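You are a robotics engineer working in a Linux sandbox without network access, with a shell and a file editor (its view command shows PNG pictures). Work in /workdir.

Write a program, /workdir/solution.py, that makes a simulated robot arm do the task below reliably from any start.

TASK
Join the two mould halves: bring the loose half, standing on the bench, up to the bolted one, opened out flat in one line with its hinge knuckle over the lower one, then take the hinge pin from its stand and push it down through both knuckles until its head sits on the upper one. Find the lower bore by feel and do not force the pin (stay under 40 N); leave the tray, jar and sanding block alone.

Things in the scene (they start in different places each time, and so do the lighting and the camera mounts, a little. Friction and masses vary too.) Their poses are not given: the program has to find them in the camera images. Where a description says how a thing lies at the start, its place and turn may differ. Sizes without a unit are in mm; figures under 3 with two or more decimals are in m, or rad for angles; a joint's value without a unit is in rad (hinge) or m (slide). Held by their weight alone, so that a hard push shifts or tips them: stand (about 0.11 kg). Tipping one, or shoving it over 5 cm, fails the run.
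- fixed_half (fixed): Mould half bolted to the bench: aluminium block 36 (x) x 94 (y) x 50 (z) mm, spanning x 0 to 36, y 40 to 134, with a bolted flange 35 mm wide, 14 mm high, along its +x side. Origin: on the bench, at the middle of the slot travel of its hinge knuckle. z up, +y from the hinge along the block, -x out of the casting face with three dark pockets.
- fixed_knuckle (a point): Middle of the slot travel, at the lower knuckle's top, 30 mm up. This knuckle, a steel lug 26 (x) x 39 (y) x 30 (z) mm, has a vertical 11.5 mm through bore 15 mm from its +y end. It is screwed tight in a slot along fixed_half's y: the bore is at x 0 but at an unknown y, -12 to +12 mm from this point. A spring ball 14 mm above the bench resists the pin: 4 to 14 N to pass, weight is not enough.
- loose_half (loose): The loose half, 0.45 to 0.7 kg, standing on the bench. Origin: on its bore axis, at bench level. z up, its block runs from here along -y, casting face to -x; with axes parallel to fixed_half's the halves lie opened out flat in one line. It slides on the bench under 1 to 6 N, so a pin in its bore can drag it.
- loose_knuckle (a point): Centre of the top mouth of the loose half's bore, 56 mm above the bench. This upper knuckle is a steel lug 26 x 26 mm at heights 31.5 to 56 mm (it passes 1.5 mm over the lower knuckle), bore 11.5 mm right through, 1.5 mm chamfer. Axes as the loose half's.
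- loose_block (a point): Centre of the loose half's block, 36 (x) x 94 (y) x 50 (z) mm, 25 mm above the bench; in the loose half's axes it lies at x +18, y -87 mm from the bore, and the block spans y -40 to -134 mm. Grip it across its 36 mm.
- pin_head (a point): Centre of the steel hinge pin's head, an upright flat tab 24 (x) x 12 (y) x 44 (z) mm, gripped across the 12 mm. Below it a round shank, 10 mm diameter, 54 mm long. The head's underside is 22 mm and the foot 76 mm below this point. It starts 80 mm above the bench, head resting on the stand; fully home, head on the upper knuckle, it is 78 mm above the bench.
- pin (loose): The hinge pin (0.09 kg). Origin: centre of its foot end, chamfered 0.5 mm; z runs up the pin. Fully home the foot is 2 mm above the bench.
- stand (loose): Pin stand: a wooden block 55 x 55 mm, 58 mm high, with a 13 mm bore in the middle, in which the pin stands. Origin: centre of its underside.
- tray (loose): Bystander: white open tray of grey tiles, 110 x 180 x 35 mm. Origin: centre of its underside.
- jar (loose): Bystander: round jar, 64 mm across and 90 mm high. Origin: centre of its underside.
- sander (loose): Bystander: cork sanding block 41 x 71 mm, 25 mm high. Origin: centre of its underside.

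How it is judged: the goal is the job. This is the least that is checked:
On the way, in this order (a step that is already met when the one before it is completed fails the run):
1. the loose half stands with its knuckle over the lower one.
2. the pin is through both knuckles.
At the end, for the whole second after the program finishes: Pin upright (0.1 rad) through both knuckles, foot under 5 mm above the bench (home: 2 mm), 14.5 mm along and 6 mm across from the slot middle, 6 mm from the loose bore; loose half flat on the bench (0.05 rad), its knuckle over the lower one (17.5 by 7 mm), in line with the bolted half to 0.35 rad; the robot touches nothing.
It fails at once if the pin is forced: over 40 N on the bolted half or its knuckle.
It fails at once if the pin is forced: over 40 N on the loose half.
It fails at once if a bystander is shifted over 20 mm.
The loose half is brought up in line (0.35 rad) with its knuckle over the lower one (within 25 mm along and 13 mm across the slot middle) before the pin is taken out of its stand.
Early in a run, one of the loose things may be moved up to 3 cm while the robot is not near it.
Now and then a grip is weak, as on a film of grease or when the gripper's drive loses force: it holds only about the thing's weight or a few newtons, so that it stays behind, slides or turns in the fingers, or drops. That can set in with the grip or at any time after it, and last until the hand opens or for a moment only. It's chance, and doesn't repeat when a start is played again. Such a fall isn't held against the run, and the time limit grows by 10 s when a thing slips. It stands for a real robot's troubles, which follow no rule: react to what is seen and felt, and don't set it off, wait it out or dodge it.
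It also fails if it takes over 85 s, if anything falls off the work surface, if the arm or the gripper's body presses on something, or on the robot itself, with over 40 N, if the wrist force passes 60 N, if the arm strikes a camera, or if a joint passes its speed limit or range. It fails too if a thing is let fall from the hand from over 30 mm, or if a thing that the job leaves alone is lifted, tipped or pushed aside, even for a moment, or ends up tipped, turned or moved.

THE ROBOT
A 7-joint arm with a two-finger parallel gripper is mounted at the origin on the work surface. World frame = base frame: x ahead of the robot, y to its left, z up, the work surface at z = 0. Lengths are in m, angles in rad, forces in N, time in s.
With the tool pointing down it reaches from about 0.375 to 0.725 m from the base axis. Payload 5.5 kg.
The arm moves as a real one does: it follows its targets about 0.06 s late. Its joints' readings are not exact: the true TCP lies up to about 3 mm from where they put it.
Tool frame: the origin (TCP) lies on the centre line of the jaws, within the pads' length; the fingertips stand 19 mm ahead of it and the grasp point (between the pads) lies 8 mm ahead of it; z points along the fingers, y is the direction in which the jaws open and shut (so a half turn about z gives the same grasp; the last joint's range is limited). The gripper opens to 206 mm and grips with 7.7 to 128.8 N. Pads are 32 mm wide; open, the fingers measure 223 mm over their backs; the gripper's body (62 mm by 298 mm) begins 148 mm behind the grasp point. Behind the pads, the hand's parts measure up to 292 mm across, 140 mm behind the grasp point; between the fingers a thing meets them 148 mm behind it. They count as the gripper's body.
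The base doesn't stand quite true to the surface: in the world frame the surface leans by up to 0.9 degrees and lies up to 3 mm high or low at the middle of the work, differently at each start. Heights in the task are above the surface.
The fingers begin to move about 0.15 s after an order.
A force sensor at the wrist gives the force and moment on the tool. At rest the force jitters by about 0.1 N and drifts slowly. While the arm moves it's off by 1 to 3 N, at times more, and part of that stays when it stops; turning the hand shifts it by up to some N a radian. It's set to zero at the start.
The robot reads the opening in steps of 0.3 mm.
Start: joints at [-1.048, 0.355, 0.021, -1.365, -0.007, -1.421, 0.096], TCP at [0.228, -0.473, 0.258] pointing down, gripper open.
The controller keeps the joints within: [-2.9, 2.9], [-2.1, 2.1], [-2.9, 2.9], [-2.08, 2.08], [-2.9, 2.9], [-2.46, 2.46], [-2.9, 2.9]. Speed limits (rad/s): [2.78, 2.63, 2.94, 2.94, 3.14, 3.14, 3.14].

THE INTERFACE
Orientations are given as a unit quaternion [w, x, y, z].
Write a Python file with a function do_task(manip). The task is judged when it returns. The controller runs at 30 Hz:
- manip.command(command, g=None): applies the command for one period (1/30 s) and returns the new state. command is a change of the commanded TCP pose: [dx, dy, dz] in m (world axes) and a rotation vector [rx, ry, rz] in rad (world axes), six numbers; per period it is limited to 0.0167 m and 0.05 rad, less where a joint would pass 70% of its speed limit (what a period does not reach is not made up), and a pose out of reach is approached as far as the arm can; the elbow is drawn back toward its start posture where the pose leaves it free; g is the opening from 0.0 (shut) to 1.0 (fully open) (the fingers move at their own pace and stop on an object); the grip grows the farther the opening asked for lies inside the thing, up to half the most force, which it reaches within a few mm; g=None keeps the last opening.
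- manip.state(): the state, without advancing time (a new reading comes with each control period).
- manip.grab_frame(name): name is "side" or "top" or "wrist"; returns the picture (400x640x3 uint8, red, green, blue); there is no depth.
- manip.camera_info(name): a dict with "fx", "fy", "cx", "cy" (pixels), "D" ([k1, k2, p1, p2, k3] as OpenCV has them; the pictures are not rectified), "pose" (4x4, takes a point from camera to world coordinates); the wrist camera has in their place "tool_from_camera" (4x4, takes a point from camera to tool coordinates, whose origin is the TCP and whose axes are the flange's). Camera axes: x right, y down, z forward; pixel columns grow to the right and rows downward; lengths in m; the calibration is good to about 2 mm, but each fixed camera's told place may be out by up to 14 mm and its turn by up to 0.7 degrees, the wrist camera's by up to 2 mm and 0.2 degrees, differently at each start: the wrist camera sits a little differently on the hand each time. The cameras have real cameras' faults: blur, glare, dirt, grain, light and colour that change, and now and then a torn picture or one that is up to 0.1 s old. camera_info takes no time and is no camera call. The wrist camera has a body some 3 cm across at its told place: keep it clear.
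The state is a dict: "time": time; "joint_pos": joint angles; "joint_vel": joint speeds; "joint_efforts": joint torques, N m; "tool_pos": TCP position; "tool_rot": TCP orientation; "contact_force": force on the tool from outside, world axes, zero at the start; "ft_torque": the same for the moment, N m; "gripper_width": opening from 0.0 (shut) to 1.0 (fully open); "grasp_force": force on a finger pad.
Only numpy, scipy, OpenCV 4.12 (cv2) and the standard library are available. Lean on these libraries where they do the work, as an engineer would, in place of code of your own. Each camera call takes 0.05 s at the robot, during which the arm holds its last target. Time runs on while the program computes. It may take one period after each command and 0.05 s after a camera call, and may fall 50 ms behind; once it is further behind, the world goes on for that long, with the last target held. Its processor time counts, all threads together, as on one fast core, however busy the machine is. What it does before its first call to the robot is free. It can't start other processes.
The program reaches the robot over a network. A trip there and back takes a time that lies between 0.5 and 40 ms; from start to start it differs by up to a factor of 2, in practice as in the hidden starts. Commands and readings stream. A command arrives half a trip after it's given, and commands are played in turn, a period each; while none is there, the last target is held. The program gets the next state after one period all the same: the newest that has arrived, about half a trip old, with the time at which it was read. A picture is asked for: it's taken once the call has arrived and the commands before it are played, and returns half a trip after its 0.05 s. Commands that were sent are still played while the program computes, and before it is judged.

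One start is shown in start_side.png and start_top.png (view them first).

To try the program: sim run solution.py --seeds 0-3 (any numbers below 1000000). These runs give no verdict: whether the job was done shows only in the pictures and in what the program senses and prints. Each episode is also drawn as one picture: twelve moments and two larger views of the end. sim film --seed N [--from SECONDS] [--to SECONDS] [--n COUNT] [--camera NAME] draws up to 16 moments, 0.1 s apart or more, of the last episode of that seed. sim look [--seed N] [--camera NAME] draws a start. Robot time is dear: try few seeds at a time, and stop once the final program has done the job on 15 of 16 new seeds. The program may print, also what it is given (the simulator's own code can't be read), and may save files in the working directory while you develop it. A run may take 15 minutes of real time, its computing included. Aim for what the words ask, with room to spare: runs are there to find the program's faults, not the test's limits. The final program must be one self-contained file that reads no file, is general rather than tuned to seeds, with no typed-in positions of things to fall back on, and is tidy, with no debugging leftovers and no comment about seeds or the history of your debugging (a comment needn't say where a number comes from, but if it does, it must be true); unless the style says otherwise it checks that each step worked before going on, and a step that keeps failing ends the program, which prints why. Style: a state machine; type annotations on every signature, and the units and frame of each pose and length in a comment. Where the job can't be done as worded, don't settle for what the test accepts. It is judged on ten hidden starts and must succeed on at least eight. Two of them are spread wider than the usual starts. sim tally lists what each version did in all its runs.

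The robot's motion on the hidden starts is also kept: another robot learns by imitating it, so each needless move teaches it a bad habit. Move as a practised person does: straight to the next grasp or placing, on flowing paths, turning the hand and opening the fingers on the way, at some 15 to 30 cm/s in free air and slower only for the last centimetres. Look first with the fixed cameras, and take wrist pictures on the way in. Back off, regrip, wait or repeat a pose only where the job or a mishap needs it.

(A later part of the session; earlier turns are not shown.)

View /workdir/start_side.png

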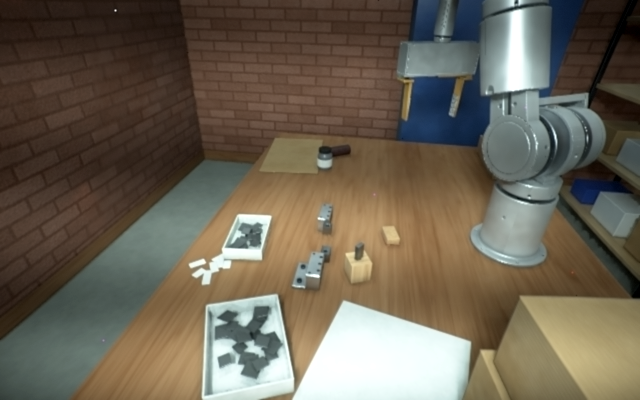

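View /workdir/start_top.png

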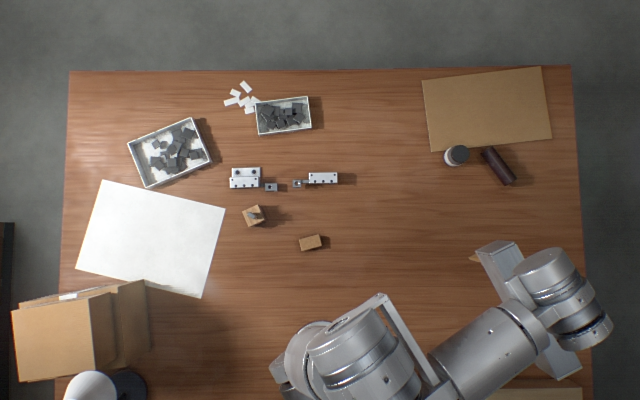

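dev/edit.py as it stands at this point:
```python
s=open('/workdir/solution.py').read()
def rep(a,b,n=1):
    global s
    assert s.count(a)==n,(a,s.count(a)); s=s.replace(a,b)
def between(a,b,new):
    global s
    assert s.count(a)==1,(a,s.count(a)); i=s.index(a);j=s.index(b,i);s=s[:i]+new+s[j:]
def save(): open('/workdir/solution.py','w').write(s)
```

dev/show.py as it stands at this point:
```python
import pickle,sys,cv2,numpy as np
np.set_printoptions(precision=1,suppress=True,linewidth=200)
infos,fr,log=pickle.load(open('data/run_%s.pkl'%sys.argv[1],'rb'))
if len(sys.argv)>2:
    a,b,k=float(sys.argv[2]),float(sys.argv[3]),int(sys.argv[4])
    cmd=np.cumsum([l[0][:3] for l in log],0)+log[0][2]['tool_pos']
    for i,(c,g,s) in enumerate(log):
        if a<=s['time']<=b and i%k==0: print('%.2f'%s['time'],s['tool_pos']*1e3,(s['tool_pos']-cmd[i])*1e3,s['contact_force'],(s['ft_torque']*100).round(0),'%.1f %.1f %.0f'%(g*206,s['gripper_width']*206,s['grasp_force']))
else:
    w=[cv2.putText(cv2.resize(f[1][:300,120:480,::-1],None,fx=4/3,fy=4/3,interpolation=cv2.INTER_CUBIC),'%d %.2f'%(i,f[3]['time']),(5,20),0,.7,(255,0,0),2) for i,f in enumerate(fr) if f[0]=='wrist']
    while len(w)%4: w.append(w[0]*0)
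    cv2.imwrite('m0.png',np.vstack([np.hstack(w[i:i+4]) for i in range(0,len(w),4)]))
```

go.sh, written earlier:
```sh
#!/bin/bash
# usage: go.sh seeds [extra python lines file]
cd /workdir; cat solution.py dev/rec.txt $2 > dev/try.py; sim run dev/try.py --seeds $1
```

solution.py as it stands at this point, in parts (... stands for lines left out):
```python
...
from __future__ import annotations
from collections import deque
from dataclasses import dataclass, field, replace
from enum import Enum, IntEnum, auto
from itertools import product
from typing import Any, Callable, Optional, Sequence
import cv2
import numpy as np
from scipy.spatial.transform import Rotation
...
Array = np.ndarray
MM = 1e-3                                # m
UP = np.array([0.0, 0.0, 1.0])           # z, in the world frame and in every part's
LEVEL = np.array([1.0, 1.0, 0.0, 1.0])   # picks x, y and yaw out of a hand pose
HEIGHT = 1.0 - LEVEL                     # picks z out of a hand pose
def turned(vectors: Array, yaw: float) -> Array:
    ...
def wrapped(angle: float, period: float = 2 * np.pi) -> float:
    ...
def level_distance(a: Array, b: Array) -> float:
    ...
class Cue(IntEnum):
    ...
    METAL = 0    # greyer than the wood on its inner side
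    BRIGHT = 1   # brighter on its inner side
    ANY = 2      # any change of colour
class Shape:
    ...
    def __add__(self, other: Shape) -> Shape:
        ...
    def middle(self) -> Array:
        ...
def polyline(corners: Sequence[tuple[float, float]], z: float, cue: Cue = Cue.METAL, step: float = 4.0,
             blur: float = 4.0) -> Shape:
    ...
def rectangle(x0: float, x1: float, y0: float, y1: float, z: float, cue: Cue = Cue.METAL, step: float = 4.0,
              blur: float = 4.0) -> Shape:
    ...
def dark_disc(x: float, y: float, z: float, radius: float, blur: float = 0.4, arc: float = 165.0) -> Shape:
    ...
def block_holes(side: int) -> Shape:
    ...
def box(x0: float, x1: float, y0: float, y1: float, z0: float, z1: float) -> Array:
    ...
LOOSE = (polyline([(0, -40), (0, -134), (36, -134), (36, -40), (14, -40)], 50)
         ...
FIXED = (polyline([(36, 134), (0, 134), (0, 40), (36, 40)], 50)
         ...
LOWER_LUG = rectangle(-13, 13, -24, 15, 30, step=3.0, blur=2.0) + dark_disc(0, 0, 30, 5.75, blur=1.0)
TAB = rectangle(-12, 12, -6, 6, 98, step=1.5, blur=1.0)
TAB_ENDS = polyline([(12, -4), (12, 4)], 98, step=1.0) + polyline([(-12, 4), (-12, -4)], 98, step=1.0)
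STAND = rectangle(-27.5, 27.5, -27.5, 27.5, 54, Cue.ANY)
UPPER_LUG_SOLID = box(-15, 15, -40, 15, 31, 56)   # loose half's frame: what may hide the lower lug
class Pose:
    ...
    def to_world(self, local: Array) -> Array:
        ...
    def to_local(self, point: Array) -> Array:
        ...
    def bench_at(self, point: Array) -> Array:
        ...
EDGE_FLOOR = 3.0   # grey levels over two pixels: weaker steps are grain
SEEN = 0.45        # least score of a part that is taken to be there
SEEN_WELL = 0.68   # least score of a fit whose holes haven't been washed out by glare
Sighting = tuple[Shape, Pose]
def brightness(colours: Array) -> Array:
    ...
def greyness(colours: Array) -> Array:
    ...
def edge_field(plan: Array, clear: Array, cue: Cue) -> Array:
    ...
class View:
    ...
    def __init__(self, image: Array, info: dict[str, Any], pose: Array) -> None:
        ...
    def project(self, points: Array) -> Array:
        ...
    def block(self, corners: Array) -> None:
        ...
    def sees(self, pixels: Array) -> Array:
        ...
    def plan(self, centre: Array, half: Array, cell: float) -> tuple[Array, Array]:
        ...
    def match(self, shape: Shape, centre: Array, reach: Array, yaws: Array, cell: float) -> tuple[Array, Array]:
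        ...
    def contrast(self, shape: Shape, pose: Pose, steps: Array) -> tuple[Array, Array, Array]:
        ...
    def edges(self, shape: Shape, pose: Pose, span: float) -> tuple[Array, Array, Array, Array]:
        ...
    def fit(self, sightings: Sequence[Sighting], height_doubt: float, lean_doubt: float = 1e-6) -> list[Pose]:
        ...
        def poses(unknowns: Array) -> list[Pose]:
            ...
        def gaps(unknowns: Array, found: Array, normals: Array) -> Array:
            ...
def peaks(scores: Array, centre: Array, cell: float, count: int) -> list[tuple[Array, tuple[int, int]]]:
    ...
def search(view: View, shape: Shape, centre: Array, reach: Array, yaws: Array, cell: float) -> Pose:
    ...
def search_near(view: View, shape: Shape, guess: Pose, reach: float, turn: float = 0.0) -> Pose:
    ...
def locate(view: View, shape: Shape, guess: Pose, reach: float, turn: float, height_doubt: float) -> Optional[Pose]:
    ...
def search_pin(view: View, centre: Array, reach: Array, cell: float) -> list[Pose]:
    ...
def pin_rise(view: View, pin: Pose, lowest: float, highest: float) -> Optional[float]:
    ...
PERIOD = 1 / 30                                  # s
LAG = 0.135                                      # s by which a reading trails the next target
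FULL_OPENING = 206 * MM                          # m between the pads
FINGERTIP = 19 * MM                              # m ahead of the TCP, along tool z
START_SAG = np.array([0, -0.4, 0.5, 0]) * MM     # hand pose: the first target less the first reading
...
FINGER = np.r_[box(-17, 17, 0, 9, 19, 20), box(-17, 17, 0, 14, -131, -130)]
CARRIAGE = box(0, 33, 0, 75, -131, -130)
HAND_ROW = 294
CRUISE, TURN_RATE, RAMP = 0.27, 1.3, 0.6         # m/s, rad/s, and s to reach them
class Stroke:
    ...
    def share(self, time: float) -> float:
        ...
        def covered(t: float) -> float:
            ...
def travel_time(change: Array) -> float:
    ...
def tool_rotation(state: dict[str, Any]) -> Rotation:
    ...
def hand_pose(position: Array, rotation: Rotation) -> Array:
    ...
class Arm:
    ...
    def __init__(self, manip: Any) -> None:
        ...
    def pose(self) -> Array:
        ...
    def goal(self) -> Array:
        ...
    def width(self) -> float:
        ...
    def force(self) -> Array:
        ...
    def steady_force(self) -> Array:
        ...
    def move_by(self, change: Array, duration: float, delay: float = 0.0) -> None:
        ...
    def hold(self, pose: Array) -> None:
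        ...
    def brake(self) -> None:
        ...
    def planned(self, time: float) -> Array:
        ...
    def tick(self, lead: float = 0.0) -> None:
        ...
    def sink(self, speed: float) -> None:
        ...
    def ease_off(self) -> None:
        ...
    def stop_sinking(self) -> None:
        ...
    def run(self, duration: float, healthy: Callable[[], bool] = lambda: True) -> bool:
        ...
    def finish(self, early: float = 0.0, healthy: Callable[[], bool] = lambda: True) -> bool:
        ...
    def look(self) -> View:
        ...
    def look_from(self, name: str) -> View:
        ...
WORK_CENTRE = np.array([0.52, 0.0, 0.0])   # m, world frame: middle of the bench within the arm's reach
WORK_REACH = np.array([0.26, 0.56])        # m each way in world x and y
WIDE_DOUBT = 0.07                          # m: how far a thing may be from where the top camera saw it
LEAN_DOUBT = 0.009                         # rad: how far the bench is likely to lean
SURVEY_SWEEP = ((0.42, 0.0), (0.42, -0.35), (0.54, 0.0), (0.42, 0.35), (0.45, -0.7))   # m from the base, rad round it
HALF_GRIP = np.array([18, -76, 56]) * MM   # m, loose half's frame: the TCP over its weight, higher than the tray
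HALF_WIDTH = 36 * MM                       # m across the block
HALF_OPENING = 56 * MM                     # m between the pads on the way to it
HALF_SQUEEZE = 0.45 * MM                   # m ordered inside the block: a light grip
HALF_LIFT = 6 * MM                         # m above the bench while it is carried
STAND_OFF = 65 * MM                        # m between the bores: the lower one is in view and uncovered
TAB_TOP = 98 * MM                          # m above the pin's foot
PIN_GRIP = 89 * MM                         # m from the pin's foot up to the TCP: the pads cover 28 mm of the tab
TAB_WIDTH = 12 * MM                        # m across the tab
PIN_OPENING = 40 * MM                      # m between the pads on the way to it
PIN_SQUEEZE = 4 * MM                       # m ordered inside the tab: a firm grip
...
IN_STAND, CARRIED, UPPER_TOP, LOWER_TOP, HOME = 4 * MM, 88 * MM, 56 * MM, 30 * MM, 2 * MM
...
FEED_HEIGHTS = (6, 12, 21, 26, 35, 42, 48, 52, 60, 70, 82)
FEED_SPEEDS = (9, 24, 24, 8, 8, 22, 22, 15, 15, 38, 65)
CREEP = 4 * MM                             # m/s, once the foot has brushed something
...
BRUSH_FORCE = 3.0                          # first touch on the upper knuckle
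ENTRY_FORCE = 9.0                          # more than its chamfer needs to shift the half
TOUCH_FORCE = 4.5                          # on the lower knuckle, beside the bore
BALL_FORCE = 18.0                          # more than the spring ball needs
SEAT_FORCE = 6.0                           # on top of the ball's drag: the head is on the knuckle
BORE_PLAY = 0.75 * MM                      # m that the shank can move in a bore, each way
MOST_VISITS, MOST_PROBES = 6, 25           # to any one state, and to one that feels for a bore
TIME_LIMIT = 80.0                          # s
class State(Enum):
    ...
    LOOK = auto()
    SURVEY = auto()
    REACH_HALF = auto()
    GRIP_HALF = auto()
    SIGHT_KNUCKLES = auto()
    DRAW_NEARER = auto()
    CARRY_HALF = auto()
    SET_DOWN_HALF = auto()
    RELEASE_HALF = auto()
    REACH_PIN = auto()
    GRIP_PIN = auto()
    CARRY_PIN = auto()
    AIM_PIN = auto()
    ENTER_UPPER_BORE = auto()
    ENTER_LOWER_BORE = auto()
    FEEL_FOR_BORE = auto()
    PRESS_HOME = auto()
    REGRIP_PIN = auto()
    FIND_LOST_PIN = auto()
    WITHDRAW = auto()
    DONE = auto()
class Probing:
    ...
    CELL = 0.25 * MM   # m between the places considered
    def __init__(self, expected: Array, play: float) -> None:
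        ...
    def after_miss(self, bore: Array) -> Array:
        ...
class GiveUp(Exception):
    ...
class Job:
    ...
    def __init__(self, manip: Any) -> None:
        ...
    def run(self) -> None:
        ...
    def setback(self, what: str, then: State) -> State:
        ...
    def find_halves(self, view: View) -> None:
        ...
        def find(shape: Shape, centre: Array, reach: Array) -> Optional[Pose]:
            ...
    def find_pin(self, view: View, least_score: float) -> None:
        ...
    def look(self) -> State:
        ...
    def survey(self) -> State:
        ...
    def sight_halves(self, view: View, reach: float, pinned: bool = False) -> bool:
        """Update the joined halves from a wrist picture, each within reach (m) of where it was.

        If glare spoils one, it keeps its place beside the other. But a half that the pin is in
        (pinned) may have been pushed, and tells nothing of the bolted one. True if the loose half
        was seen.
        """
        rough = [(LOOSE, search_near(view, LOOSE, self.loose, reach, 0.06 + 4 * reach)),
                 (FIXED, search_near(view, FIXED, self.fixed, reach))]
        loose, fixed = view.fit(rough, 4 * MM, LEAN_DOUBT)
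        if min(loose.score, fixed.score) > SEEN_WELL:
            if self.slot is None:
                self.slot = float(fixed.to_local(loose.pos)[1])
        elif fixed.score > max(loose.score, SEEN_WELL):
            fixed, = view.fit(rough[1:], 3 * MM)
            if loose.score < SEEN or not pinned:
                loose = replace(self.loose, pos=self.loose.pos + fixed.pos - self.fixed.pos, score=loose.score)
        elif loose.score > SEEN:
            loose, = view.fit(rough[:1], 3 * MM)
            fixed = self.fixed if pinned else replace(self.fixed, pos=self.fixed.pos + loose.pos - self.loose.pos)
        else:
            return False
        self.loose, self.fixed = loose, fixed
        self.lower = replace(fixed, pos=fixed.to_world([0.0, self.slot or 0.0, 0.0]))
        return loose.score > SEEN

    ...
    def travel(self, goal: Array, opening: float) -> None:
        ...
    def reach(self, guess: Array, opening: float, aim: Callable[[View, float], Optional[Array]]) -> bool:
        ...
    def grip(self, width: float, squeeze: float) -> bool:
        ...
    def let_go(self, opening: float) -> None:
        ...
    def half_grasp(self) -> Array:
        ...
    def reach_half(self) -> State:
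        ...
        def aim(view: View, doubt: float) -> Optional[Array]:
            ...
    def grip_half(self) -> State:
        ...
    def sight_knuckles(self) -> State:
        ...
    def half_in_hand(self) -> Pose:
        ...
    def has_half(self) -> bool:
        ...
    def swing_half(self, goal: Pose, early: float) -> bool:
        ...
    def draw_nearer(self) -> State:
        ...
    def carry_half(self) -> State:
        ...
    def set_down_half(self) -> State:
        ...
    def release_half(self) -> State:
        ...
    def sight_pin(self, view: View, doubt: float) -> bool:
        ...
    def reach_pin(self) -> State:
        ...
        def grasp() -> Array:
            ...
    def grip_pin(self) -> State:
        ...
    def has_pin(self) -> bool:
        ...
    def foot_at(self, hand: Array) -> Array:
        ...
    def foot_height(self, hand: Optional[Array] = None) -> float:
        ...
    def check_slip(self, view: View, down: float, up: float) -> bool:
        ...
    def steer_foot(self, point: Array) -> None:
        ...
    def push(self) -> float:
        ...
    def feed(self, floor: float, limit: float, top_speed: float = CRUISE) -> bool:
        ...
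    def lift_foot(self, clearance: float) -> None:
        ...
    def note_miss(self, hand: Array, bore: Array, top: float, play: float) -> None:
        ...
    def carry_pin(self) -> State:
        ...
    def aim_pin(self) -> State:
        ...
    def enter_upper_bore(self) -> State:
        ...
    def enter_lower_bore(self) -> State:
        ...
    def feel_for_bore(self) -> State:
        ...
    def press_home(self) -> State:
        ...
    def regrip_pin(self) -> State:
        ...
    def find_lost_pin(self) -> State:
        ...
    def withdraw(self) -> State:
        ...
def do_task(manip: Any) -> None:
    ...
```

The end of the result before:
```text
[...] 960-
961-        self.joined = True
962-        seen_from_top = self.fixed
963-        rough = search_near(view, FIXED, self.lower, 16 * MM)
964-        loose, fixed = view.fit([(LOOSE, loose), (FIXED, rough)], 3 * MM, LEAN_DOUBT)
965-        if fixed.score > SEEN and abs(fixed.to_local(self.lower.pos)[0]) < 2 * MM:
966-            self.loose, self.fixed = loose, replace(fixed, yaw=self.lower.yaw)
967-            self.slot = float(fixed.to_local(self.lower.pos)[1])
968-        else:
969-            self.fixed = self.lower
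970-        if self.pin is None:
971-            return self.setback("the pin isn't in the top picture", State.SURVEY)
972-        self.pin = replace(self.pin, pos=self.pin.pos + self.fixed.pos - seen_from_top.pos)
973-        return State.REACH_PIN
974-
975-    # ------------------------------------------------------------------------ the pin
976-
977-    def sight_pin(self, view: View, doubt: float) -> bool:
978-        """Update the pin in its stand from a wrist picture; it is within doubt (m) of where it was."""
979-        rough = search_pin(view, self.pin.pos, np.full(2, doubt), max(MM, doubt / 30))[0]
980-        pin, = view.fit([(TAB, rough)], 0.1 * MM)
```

```bash
cd /workdir/dev && python3 - <<'E'
from edit import *
rep("        elif fixed.score > max(loose.score, SEEN_WELL):","        elif fixed.score > SEEN_WELL and self.slot is not None:")
import edit; edit.save()
E
cat > inj_d.txt <<'E'
# fault injection: the guess of the lower bore is 3 mm out
TAG='d'
_e=Job.enter_lower_bore
def _ee(self):
    r=_e(self); self.lower=replace(self.lower,pos=self.lower.pos+[.0024,-.0018,0]); return r
Job.enter_lower_bore=_ee
E
./go.sh 105,107 dev/inj_d.txt
```

```text
seed 105: ran (26.22 s, 0.4 s of it while the program computed)
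  peaks (forces smoothed over 0.04 s; joint_speed as a share of its limit): {'wrist_N': 7.83, 'joint_speed': 0.52}
  printed:
       pic0 ? [582.7 154.4   0. ] -0.062 r0.62 s1.00 [-0. -0.]
       pic0 L [567.4  98.7  -0.2] 0.009 r0.63 s0.96 [-0.  0.]
    0.0 look dFz 0..0 
       pic1 L [549.9  77.    4.3] 0.008 r0.91 s0.89 [-0. -0.]
       pic2 L [548.6  77.2  -1.3] 0.014 r0.88 s0.90 [-0.  0.]
    0.0 reach_half dFz -2..2 
    4.7 grip_half dFz -5..1 
       pic3 L [550.5  77.7   3.1] 0.015 r0.63 s0.80 [ 0. -0.]
       pic3 lug [561.1 130.3   3.1] -0.083 r0.89 s0.73 [ 0. -0.]
    5.3 sight_knuckles dFz -0..0 grip 18 mounty -2.1
    5.4 carry_half dFz -1..1 
    6.2 set_down_half dFz -1..1 
       pic4 L [559.5 129.4   3.4] -0.063 r0.72 s0.77 [-0. -0.]
       pic4 L [559.3 129.2   3.1] -0.062 r0.77 s0.78 | F [562.  132.2   3.1] -0.037 r0.45 s0.69 [-3.5 -0.6]
    6.8 release_half dFz -1..6 placed [-1.8 -1.1  0. ] slot -1.9
       pic5 tab [390.5 246.4   7.7] 2.698 r0.60 s0.92 [ 0. -0.]
       pic5 stand [389.6 245.7   7.3] 1.230 r0.39 s0.94 [0. 0.]
       pic6 tab [389.2 246.1   7.5] 2.667 r0.74 s0.71 [-0.  0.]
       pic6 stand [389.9 246.5   6.3] 1.224 r0.62 s0.96 [ 0. -0.]
    7.2 reach_pin dFz -2..2 
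       pic7 tab [389.6 245.5   7.3] 2.577 r0.40 s0.60 [ 0. -0.]
       pic7 stand [389.9 246.2   7. ] 1.233 r0.26 s0.91 [-0.  0.]
    11.0 grip_pin dFz -0..2 foot [  1.5  -0.  -87.9] h 4.1
    11.5 carry_pin dFz -5..0 
       rise -0.5
       pic8 L [559.8 128.9   3.8] -0.059 r0.87 s0.91 | F [561.6 132.    3.8] -0.035 r0.64 s0.55 [ 0.2 -0. ]
       pic8 L [559.7 128.9   3.6] -0.059 r0.87 s0.92 [ 0. -0.]
    13.4 aim_pin dFz -1..1 foot [  1.5  -0.  -87.9] h 69.1
       rise -0.5
       pic9 L [560.9 128.1   2.8] -0.064 r0.75 s0.81 | F [561.  132.1   2.8] -0.061 r0.61 s0.56 [ 0.1 -0.7]
       pic9 L [560.9 128.1   2.8] -0.065 r0.75 s0.82 [-0. -0.]
    14.2 enter_upper_bore dFz -0..1 foot [  1.5  -0.  -87.9] h 46.7
       rise -0.5
       pic10 L [560.5 128.    2.1] -0.061 r0.71 s0.81 | F [561.7 131.4   2.1] -0.046 r0.56 s0.51 [ 0.7 -1.9]
       pic10 L [560.5 128.1   2.4] -0.062 r0.71 s0.82 [ 0. -0.]
    15.5 enter_lower_bore dFz -0..0 foot [  1.3  -0.1 -87.9] h 44.3
       rise -2.5
    15.7 feel_for_bore dFz -1..1 foot [  1.3  -0.1 -87.9] h 20.9
       rise 19.5
    20.8 s: the head isn't seated; next REGRIP_PIN
    18.3 press_home dFz -0..8 foot [  1.3  -0.1 -68.4] h 11.0
       pic13 L [563.4 128.8   2.7] -0.083 r0.80 s0.76 | F [563.4 129.7   2.7] -0.034 r0.30 s0.41 [ 0.6 -0.5]
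       pic13 L [563.3 128.8   2.6] -0.083 r0.80 s0.75 [-0. -0.]
       pic14 L [563.2 128.7   2.5] -0.081 r0.72 s0.84 | F [562.7 130.3   2.5] -0.043 r0.47 s0.47 [ 1.5 -2.3]
       pic14 L [563.1 128.8   2.7] -0.081 r0.72 s0.81 [ 0. -0.]
       rise -13.0
    20.8 regrip_pin dFz -9..0 foot [  -0.5   -0.  -102. ] h 2.0
       rise 4.0
    the head is seated, with the foot about -3 mm above the bench
    22.6 press_home dFz -1..7 foot [  -0.5   -0.  -102. ] h -3.0
    23.8 withdraw dFz -11..0 
    done
    KEY c43708d
seed 107: ran (33.0 s, 0.24 s of it while the program computed)
  peaks (forces smoothed over 0.04 s; joint_speed as a share of its limit): {'wrist_N': 17.14, 'joint_speed': 0.44}
  printed:
       pic0 ? [520.5  61.4  -0.5] 0.040 r0.70 s0.98 [-0. -0.]
       pic0 L [507.  -17.1  -0.8] -0.121 r0.60 s0.96 [-0.  0.]
    0.0 look dFz 0..0 
       pic1 L [509.    1.6   0.3] -0.117 r0.87 s0.93 [-0. -0.]
       pic2 L [509.    0.7   0.6] -0.117 r0.84 s0.85 [-0. -0.]
    0.0 reach_half dFz -2..2 
    4.4 grip_half dFz -5..1 
       pic3 L [509.1   0.6  -1. ] -0.111 r0.58 s0.83 [-0.  0.]
       pic3 lug [521.1  80.   -0.9] 0.037 r0.81 s0.89 [0. 0.]
    5.0 sight_knuckles dFz 0..0 grip 18 mounty -0.7
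    5.1 carry_half dFz -1..1 
    6.0 set_down_half dFz 0..2 
       pic4 L [521.   79.2  -0.3] 0.035 r0.65 s0.77 [-0.  0.]
       pic4 L [520.8  78.7  -1.5] 0.035 r0.77 s0.76 | F [522.1  79.8  -1.5] 0.053 r0.49 s0.76 [-3.  -3.9]
    6.6 release_half dFz -0..6 placed [-0.3 -1.3 -0.6] slot 0.3
       pic5 tab [427.4 103.4   2.7] 2.030 r0.49 s0.48 [-0.  0.]
       pic5 stand [427.8 103.2   4.9] 0.766 r0.53 s0.95 [-0.  0.]
       pic6 tab [428.2 103.3   3.8] 2.027 r0.47 s0.42 [-0.  0.]
       pic6 stand [427.1 102.9   4.2] 0.763 r0.66 s0.96 [ 0. -0.]
    7.0 reach_pin dFz -3..2 
       pic7 tab [428.3 103.    4.2] 2.075 r0.37 s0.56 [-0.  0.]
       pic7 stand [427.3 102.7   4.2] 0.760 r0.35 s0.91 [0. 0.]
    11.3 grip_pin dFz 0..2 foot [  1.2  -0.  -87.8] h 5.1
    11.8 carry_pin dFz -2..2 
       rise -1.5
       pic8 L [522.2  78.1  -1.4] 0.036 r0.77 s0.89 | F [523.1  79.1  -1.4] 0.050 r0.77 s0.82 [-2.6 -5.8]
    13.5 aim_pin dFz -1..1 foot [  1.2  -0.  -87.8] h 69.9
       rise -1.5
       pic9 L [522.5  78.2  -1.5] 0.030 r0.71 s0.86 | F [523.2  79.3  -1.5] 0.055 r0.71 s0.76 [-2.5 -4.8]
    16.1 s: the pin met the upper knuckle; next ENTER_UPPER_BORE
    14.3 enter_upper_bore dFz -1..12 foot [  2.5   0.  -88.4] h 58.1
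       rise -1.5
       pic10 L [520.   77.1  -2.4] 0.089 r0.69 s0.82 | F [523.4  79.1  -2.4] 0.057 r0.70 s0.73 [-2.6 -3.5]
    16.1 enter_upper_bore dFz -0..1 foot [  2.5   0.  -88.4] h 46.4
       rise -1.5
       pic11 L [520.2  77.2  -1.4] 0.086 r0.67 s0.79 | F [523.2  79.2  -1.4] 0.055 r0.71 s0.75 [-2.8 -3.2]
    18.0 enter_lower_bore dFz -0..0 foot [  3.2   0.4 -88.4] h 43.1
       rise -1.5
    20.3 s: the pin met the lower knuckle; next FEEL_FOR_BORE
    18.1 feel_for_bore dFz -1..13 foot [  4.2   0.7 -88.3] h 33.7
       rise -1.5
    21.6 s: the pin met the lower knuckle; next FEEL_FOR_BORE
    20.3 feel_for_bore dFz -1..6 foot [  1.9   0.9 -88.3] h 33.2
       rise -1.5
    23.0 s: the pin met the lower knuckle; next FEEL_FOR_BORE
    21.6 feel_for_bore dFz -0..19 foot [  4.7   0.4 -88.3] h 33.4
       rise -1.5
    24.7 s: the pin met the lower knuckle; next FEEL_FOR_BORE
    23.0 feel_for_bore dFz -1..10 foot [  1.9   1.2 -88.3] h 34.2
       rise -1.5
    26.0 s: the pin met the lower knuckle; next FEEL_FOR_BORE
    24.7 feel_for_bore dFz -1..17 foot [  2.9   1.7 -88.3] h 33.3
       rise -1.5
    27.3 s: the pin met the lower knuckle; next FEEL_FOR_BORE
    26.0 feel_for_bore dFz -0..6 foot [  4.9   0.7 -88.3] h 34.4
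       rise -1.5
    27.3 feel_for_bore dFz -0..1 foot [  4.9   0.7 -88.3] h 20.9
       rise -1.5
    the head is seated, with the foot about 1 mm above the bench
    29.1 press_home dFz -0..8 foot [  4.9   0.7 -88.3] h 1.2
    30.6 withdraw dFz -9..0 
    done
    KEY a5818ad
seed 105 drawn, picture: /workdir/pics/film_29_105.png
seed 107 drawn, picture: /workdir/pics/film_29_107.png
2 run
```

```bash
cd /workdir/dev && python3 show.py c43708d 17.2 24.2 2; python3 show.py a5818ad 14.3 15.8 2; python3 ov.py rise c43708d
```

View /workdir/dev/m0.png

```text
17.25 [565.  128.1 121.6] [ 0.2 -0.4  1.1] [-1.6 -0.4 -0.7] [ -6. -10.  -7.] 8.0 12.0 23
17.32 [565.  128.2 121.1] [ 0.2 -0.4  1.1] [-1.6 -0.4 -0.8] [-5. -9. -7.] 8.0 12.0 23
17.38 [565.  128.2 120.6] [ 0.2 -0.3  1.1] [-1.8 -0.3 -0.8] [-4. -8. -8.] 8.0 12.0 23
17.45 [565.  128.2 120. ] [ 0.1 -0.3  1.1] [-2.  -0.2 -0.8] [-4. -8. -7.] 8.0 12.0 23
17.52 [565.  128.2 119.5] [ 0.1 -0.3  1.1] [-2.   0.1 -0.8] [-3. -7. -7.] 8.0 12.0 23
17.58 [565.  128.2 118.9] [ 0.1 -0.3  1.1] [-2.2 -0.2 -0.6] [-2. -6. -7.] 8.0 12.0 23
17.65 [565.  128.2 118.4] [ 0.1 -0.3  1.1] [-1.9 -0.1 -0.8] [-1. -5. -7.] 8.0 12.0 23
17.72 [565.  128.2 117.9] [ 0.1 -0.3  1.1] [-2.2  0.  -0.9] [-1. -4. -7.] 8.0 12.0 23
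17.78 [565.  128.2 117.3] [ 0.1 -0.3  1.1] [-2.   0.1 -0.7] [-1. -5. -7.] 8.0 12.0 23
17.85 [565.  128.2 116.8] [ 0.1 -0.3  1.1] [-2.  -0.  -0.7] [-2. -5. -7.] 8.0 12.0 23
17.92 [565.  128.2 116.3] [ 0.1 -0.3  1.1] [-1.8 -0.  -0.8] [-2. -4. -7.] 8.0 12.0 23
17.98 [565.  128.2 115.7] [ 0.1 -0.4  1.2] [-2.2 -0.3 -0.8] [-1. -5. -7.] 8.0 12.0 23
18.05 [565.  128.2 115.2] [ 0.2 -0.3  1.4] [-2.1 -0.2 -0.6] [-0. -4. -7.] 8.0 12.0 23
18.12 [565.1 128.2 114.5] [ 0.2 -0.3  1.6] [-2.  -0.4 -0.6] [-2. -4. -8.] 8.0 12.0 23
18.18 [565.1 128.2 113.7] [ 0.2 -0.3  1.8] [-2.  -0.1 -0.7] [-2. -5. -8.] 8.0 12.0 23
18.25 [565.1 128.2 112.7] [ 0.2 -0.3  1.4] [-2.  -0.4 -0.8] [-1. -3. -8.] 8.0 12.0 23
18.39 [564.6 128.1 111.2] [-0.3 -0.5  1.5] [-2.1 -0.1 -0.8] [-2. -9. -8.] 8.0 12.0 23
18.46 [565.1 128.2 110.8] [ 0.2 -0.3  2.7] [-1.7 -0.3 -0.2] [-1. -4. -8.] 8.0 12.0 23
18.52 [565.7 128.3 109.6] [ 0.8 -0.2  3.1] [-1.9 -0.4 -0.3] [-5.  5. -8.] 8.0 12.0 23
18.59 [565.4 128.2 107.8] [ 0.5 -0.3  2.8] [-2.1 -0.3 -0.3] [-0.  4. -7.] 8.0 12.0 23
18.66 [564.9 128.1 105.8] [ 0.  -0.4  2.5] [-2.3 -1.2  1. ] [-32.   2.  -6.] 8.0 12.0 23
18.73 [564.8 127.9 104. ] [-0.1 -0.6  2.3] [-1.9 -0.5  1.1] [-29.   1.  -6.] 8.0 12.0 23
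18.79 [564.8 127.9 102.4] [-0.1 -0.6  2.1] [-2.5 -0.9  0.8] [-30.  11.  -7.] 8.0 12.0 23
18.86 [564.8 127.9 100.9] [-0.1 -0.6  1.9] [-2.2 -0.9  0.6] [-36.  14.  -6.] 8.0 12.0 23
18.93 [564.8 128.   99.6] [-0.1 -0.5  1.6] [-2.7 -1.1  0.4] [-41.  11.  -7.] 8.0 12.0 23
18.99 [564.8 128.1  98.5] [-0.1 -0.5  1.4] [-2.5 -1.3  0.2] [-45.  13.  -7.] 8.0 12.0 23
19.06 [564.8 128.   97.6] [-0.1 -0.5  1.2] [-2.8 -0.9  0.2] [-34.  27.  -7.] 8.0 12.0 23
19.12 [564.9 128.   96.9] [-0.  -0.5  1.1] [-3.  -1.4  0.3] [-40.  29.  -7.] 8.0 12.0 23
19.19 [564.9 128.   96.3] [ 0.  -0.5  1.1] [-3.3 -1.6  0.5] [-43.  33.  -7.] 8.0 12.0 23
19.26 [564.9 128.1  95.8] [ 0.1 -0.4  1.2] [-3.3 -1.5  0.6] [-47.  35.  -8.] 8.0 12.0 23
19.32 [565.  128.1  95.2] [ 0.1 -0.4  1.2] [-2.7 -1.6  0.4] [-50.  38.  -6.] 8.0 12.0 23
19.39 [565.  128.1  94.6] [ 0.1 -0.4  1.3] [-2.7 -1.6  0.5] [-51.  40.  -6.] 8.0 12.0 23
19.46 [565.  128.1  94. ] [ 0.1 -0.4  1.2] [-3.3 -1.8  0.7] [-52.  38.  -7.] 8.0 12.0 23
19.52 [565.  128.1  93.4] [ 0.1 -0.4  1.2] [-3.4 -2.1  0.5] [-54.  37.  -7.] 8.0 12.0 23
19.59 [565.  128.1  92.7] [ 0.1 -0.4  1.2] [-3.5 -1.7  1.1] [-54.  41.  -8.] 8.0 12.0 23
19.66 [565.1 128.1  92.2] [ 0.2 -0.4  1.2] [-3.4 -1.9  1.8] [-59.  37.  -7.] 8.0 12.0 23
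19.73 [565.1 128.1  91.6] [ 0.2 -0.4  1.3] [-3.3 -1.9  2.2] [-63.  38.  -7.] 8.0 12.0 23
19.79 [565.1 128.1  91. ] [ 0.2 -0.5  1.3] [-3.4 -1.8  2. ] [-63.  39.  -7.] 8.0 12.0 23
19.86 [565.1 128.1  90.4] [ 0.2 -0.4  1.3] [-3.5 -1.8  1.9] [-62.  38.  -7.] 8.0 12.0 23
19.93 [565.  128.1  89.8] [ 0.2 -0.4  1.2] [-3.1 -1.7  1.8] [-60.  38.  -7.] 8.0 12.0 23
19.99 [565.  128.1  89.1] [ 0.2 -0.4  1.2] [-3.  -1.4  2. ] [-59.  37.  -6.] 8.0 12.0 23
20.06 [565.  128.1  88.5] [ 0.2 -0.4  1.2] [-3.  -1.8  2.2] [-62.  36.  -5.] 8.0 12.0 23
20.12 [565.  128.1  87.9] [ 0.2 -0.4  1.2] [-3.1 -1.6  2.1] [-62.  36.  -6.] 8.0 12.0 23
20.19 [565.  128.1  87.3] [ 0.2 -0.4  1.2] [-3.2 -1.9  2. ] [-60.  36.  -7.] 8.0 12.0 23
20.26 [565.  128.1  86.7] [ 0.2 -0.4  1.2] [-3.1 -1.9  2.2] [-60.  34.  -8.] 8.0 12.0 23
20.32 [565.1 128.2  86.1] [ 0.2 -0.3  1.2] [-2.7 -2.3  2.1] [-60.  33.  -6.] 8.0 12.0 23
20.39 [565.1 128.1  85.5] [ 0.2 -0.4  1.2] [-3.  -1.7  2.3] [-61.  31.  -7.] 8.0 12.0 23
20.46 [565.1 128.1  85. ] [ 0.2 -0.4  1.2] [-2.9 -1.8  2. ] [-63.  28.  -7.] 8.0 12.0 23
20.52 [565.1 128.1  84.4] [ 0.2 -0.4  1.2] [-2.7 -1.8  2. ] [-62.  26.  -5.] 8.0 12.0 23
20.59 [565.1 128.1  83.8] [ 0.2 -0.4  1.2] [-2.8 -2.2  2.1] [-62.  25.  -6.] 8.0 12.0 23
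20.66 [565.1 128.1  83.2] [ 0.2 -0.4  1.2] [-2.7 -2.1  1.6] [-61.  25.  -7.] 8.0 12.0 23
20.73 [565.1 128.2  82.6] [ 0.2 -0.3  1.2] [-3.  -0.5  6.7] [-16.  39.  -7.] 8.0 11.8 64
20.88 [565.1 128.3  82.1] [ 0.2 -0.2  0. ] [-2.8 -2.   6.2] [-76.  22.  -7.] 40.0 11.8 64
20.94 [565.1 128.4  82. ] [ 0.2 -0.1 -0. ] [-2.5  0.2 -0.5] [ 1.  4. -7.] 40.0 14.7 0
21.01 [565.1 128.5  82.1] [ 0.2  0.  -0. ] [-1.6 -0.2  0.4] [-1. -7. -8.] 40.0 27.6 0
21.16 [565.1 128.8  82. ] [ 0.2  0.3 -0.1] [-1.9 -0.5 -0.1] [-0. -4. -8.] 40.0 39.6 0
21.23 [565.  128.8  82. ] [ 0.2  0.2 -0.3] [-2.  -0.1 -0.2] [ 1. -4. -9.] 40.0 39.9 0
21.29 [565.1 128.6  82. ] [ 0.3  0.1 -1. ] [-1.9 -0.2 -0.2] [-0. -5. -7.] 40.0 39.9 0
21.36 [565.2 128.2  82. ] [ 0.5 -0.4 -2.5] [-1.9 -0.2 -0.1] [-2. -4. -7.] 40.0 39.9 0
21.43 [565.2 128.   82.1] [ 0.7 -0.7 -4.9] [-0.9  0.1  0.1] [  3. -15.  -8.] 40.0 40.1 0
21.49 [563.4 127.5  82.3] [-1.  -1.2 -7.7] [-1.4 -0.3 -0.3] [-2. -5. -8.] 40.0 40.1 0
21.56 [561.3 127.2  84.3] [-2.8 -1.6 -9.2] [-2.2 -0.  -0.5] [-2.  3. -6.] 40.0 40.1 0
21.62 [561.4 127.5  88.4] [-2.5 -1.4 -8.6] [-1.9  0.  -0.6] [-1. -1. -8.] 40.0 40.1 0
21.69 [562.6 128.1  93.8] [-1.1 -1.  -6.5] [-1.6  0.2 -0.1] [-0. -5. -7.] 40.0 40.1 0
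21.76 [563.9 128.6  99. ] [ 0.4 -0.6 -4. ] [-2.1 -0.7 -0.2] [-0. -7. -7.] 40.0 40.1 0
21.82 [564.6 128.9 103. ] [ 1.2 -0.3 -1.7] [-1.9 -0.4  0.7] [-1. -8. -8.] 40.0 40.1 0
21.89 [564.6 129.1 105.5] [ 1.2 -0.2 -0.2] [-1.7 -0.3  0.6] [-0. -5. -7.] 40.0 40.1 0
21.96 [564.2 129.1 106.7] [ 0.9 -0.2  0.6] [-1.9 -0.3  0.3] [-1. -4. -8.] 40.0 40.1 0
22.02 [563.7 129.  106.8] [ 0.4 -0.2  0.7] [-1.6 -0.3 -0.2] [-0. -1. -7.] 40.0 40.1 0
22.09 [563.6 129.1 106.8] [ 0.3 -0.2  0.7] [-1.7 -0.3  0. ] [-1. -4. -8.] 40.0 40.1 0
22.16 [563.6 129.1 106.8] [ 0.3 -0.1  0.7] [-1.8 -0.3  0.1] [-1. -3. -7.] 40.0 40.1 0
22.23 [563.6 129.1 106.8] [ 0.3 -0.1  0.7] [-1.6 -0.4  0.1] [-1. -4. -7.] 8.0 40.1 0
22.29 [563.6 129.2 106.8] [ 0.3 -0.1  0.7] [-1.8 -0.3  0.2] [-1. -4. -7.] 8.0 40.1 0
22.36 [563.6 129.2 106.8] [ 0.3 -0.1  0.7] [-1.9 -0.2 -0.1] [-2. -4. -7.] 8.0 39.1 0
22.43 [563.7 129.  106.8] [ 0.4 -0.2  0.7] [-1.6 -0.4  0. ] [-2. -4. -8.] 8.0 27.8 0
22.49 [563.7 128.9 106.8] [ 0.4 -0.3  0.7] [-1.8 -0.4  0.2] [-15.  -1.  -8.] 8.0 14.2 0
22.56 [563.6 128.8 106.8] [ 0.3 -0.4  0.7] [-2.2  0.4  1. ] [19.  7. -6.] 8.0 11.8 64
22.71 [563.6 128.9 106.8] [ 0.3 -0.4  1.2] [-2.  -0.4  1.3] [-6.  1. -7.] 8.0 11.8 64
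22.77 [563.6 128.9 106.8] [ 0.3 -0.4  1.8] [-2.1 -0.4  1.2] [-6.  1. -7.] 8.0 11.8 64
22.84 [563.6 128.9 106.8] [ 0.3 -0.4  2.2] [-2.1 -0.2  1.6] [-6.  1. -7.] 8.0 11.8 64
22.91 [563.6 128.9 106.8] [ 0.3 -0.4  2.3] [-2.1 -0.2  1.4] [-5.  1. -6.] 8.0 11.8 64
22.98 [563.6 128.9 106.8] [ 0.3 -0.4  2.4] [-1.9  0.   1.3] [-6.  1. -6.] 8.0 11.8 64
23.04 [563.6 128.9 106.8] [ 0.3 -0.4  2.5] [-2.1  0.3  1.2] [14.  7. -7.] 8.0 11.8 64
23.11 [563.7 128.7 106.8] [ 0.4 -0.5  2.5] [-3.  -0.6  2.2] [-19.  32.  -6.] 8.0 11.8 27
23.18 [563.9 128.7 106.5] [ 0.6 -0.6  2.4] [-2.2 -0.7  0.6] [-24.  13.  -7.] 8.0 12.0 7
23.24 [563.9 128.7 106.2] [ 0.6 -0.5  2.2] [-1.8 -0.9  0.7] [-30.   6.  -6.] 8.0 12.0 7
23.31 [563.7 128.9 105.9] [ 0.4 -0.3  2.1] [-2.3 -1.2  0.5] [-34.   6.  -7.] 8.0 12.0 7
23.38 [563.7 129.1 105.7] [ 0.4 -0.1  2.1] [-2.5 -1.2  0.9] [-36.  11.  -7.] 8.0 12.0 7
23.44 [563.7 129.1 105.3] [ 0.4 -0.1  2. ] [-2.3 -1.3  1.2] [-35.  12.  -7.] 8.0 12.0 7
23.51 [563.6 129.1 104.7] [ 0.3 -0.1  1.9] [-2.4 -1.4  0.7] [-30.  10.  -8.] 8.0 12.0 7
23.57 [563.6 129.1 103.9] [ 0.3 -0.1  1.7] [-2.4 -1.1  0.5] [-31.  10.  -9.] 8.0 12.0 7
23.64 [563.6 129.1 103.1] [ 0.2 -0.1  1.5] [-2.4 -1.1  1.1] [-31.   8.  -8.] 8.0 12.0 7
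23.71 [563.5 129.1 102.3] [ 0.1 -0.2  1.3] [-2.8  0.1  7.6] [-3. 16. -8.] 8.0 11.8 64
23.86 [563.5 128.9 101.8] [ 0.2 -0.4 -0. ] [-3.9  1.   7.5] [39. 58. -7.] 40.0 11.8 64
23.93 [563.5 128.8 101.7] [ 0.2 -0.4 -0.1] [-2.8 -0.8 -0.6] [-5.  1. -9.] 40.0 14.7 0
23.99 [563.5 128.8 101.7] [ 0.2 -0.5 -0. ] [-1.8  0.   0.4] [ 2. -7. -8.] 40.0 27.6 0
24.06 [563.5 128.8 101.7] [ 0.2 -0.5 -0.2] [-2.2 -0.4 -0.1] [-1. -4. -9.] 40.0 36.9 0
24.12 [563.5 128.7 101.8] [ 0.2 -0.5 -1.3] [-2.  -0.5  0. ] [-1. -5. -9.] 40.0 39.3 0
24.19 [563.5 128.7 101.7] [ 0.2 -0.5 -4. ] [-2.2 -0.4  0.1] [-0. -5. -9.] 40.0 39.9 0
14.45 [520.2  78.2 152.4] [-1.  -1.   1.3] [-0.   1.3 -1.1] [-5. 11. -7.] 8.0 11.8 64
14.52 [521.4  78.5 152.3] [ 0.2 -0.7  3. ] [ 1.4  1.9 -0.3] [-4.  2. -7.] 8.0 11.8 64
14.58 [522.7  78.8 151.3] [ 1.4 -0.5  3.3] [ 1.7  2.1 -0.4] [-3. -3. -7.] 8.0 11.8 64
14.65 [522.5  78.7 149.6] [ 1.1 -0.5  2.6] [ 1.3  1.6 -0.8] [-4.  0. -6.] 8.0 11.8 64
14.72 [521.7  78.5 148. ] [ 0.3 -0.8  2.1] [ 1.2  1.7 -1.2] [-5.  6. -7.] 8.0 11.8 64
14.78 [521.5  78.4 146.6] [ 0.1 -0.8  1.7] [ 0.8  1.7 -1.2] [-4.  3. -7.] 8.0 11.8 64
14.85 [521.7  78.5 145.5] [ 0.2 -0.8  1.6] [ 1.1  2.  -0.9] [-4.  3. -8.] 8.0 11.8 64
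14.92 [521.8  78.5 144.5] [ 0.4 -0.8  1.7] [ 0.9  1.8 -1. ] [-4.  2. -8.] 8.0 11.8 64
14.98 [521.9  78.5 143.6] [ 0.5 -0.8  1.8] [ 0.8  1.9 -0.9] [-4.  1. -8.] 8.0 11.8 64
15.05 [522.   78.5 142.7] [ 0.5 -0.8  1.9] [0.8 1.9 3.8] [ 4. 13. -7.] 8.0 11.8 64
15.12 [522.   78.5 141.9] [ 0.6 -0.7 -0.2] [0.8 3.7 5.9] [71. 11. -6.] 8.0 11.8 64
15.18 [522.   78.5 141.8] [ 0.5 -0.8  0. ] [0.5 3.4 6.4] [69.  8. -6.] 8.0 11.8 64
15.25 [522.   78.5 141.8] [ 0.5 -0.8  0.3] [0.8 3.7 7. ] [64.  5. -6.] 8.0 11.8 64
15.32 [522.   78.5 141.8] [ 0.5 -0.8  0.6] [0.9 3.6 7.1] [64.  6. -6.] 8.0 11.8 64
15.38 [522.   78.5 141.8] [ 0.5 -0.8  0.8] [0.9 3.7 6.9] [65.  5. -6.] 8.0 11.8 64
15.45 [522.1  78.5 141.8] [ 0.6 -0.7  1.1] [0.5 3.5 7. ] [63. 24. -6.] 8.0 11.8 64
15.52 [522.4  78.6 141.8] [ 0.9 -0.7  1.3] [0.4 3.5 6.9] [59. 23. -7.] 8.0 11.8 64
15.58 [522.5  78.6 141.6] [ 1.  -0.7  1.5] [0.1 3.8 7.8] [80. 27. -6.] 8.0 11.8 64
15.65 [522.5  78.6 141.5] [ 1.  -0.6  1.5] [0.3 4.2 7.5] [91. 25. -6.] 8.0 11.8 64
15.72 [522.5  78.6 141.3] [ 1.  -0.6  0.4] [ 0.1  4.4 10.2] [99. 25. -4.] 8.0 11.8 64
15.78 [522.5  78.6 141.2] [ 1.  -0.6 -0.7] [0.4 4.5 9.9] [100.  23.  -5.] 8.0 11.8 64
```

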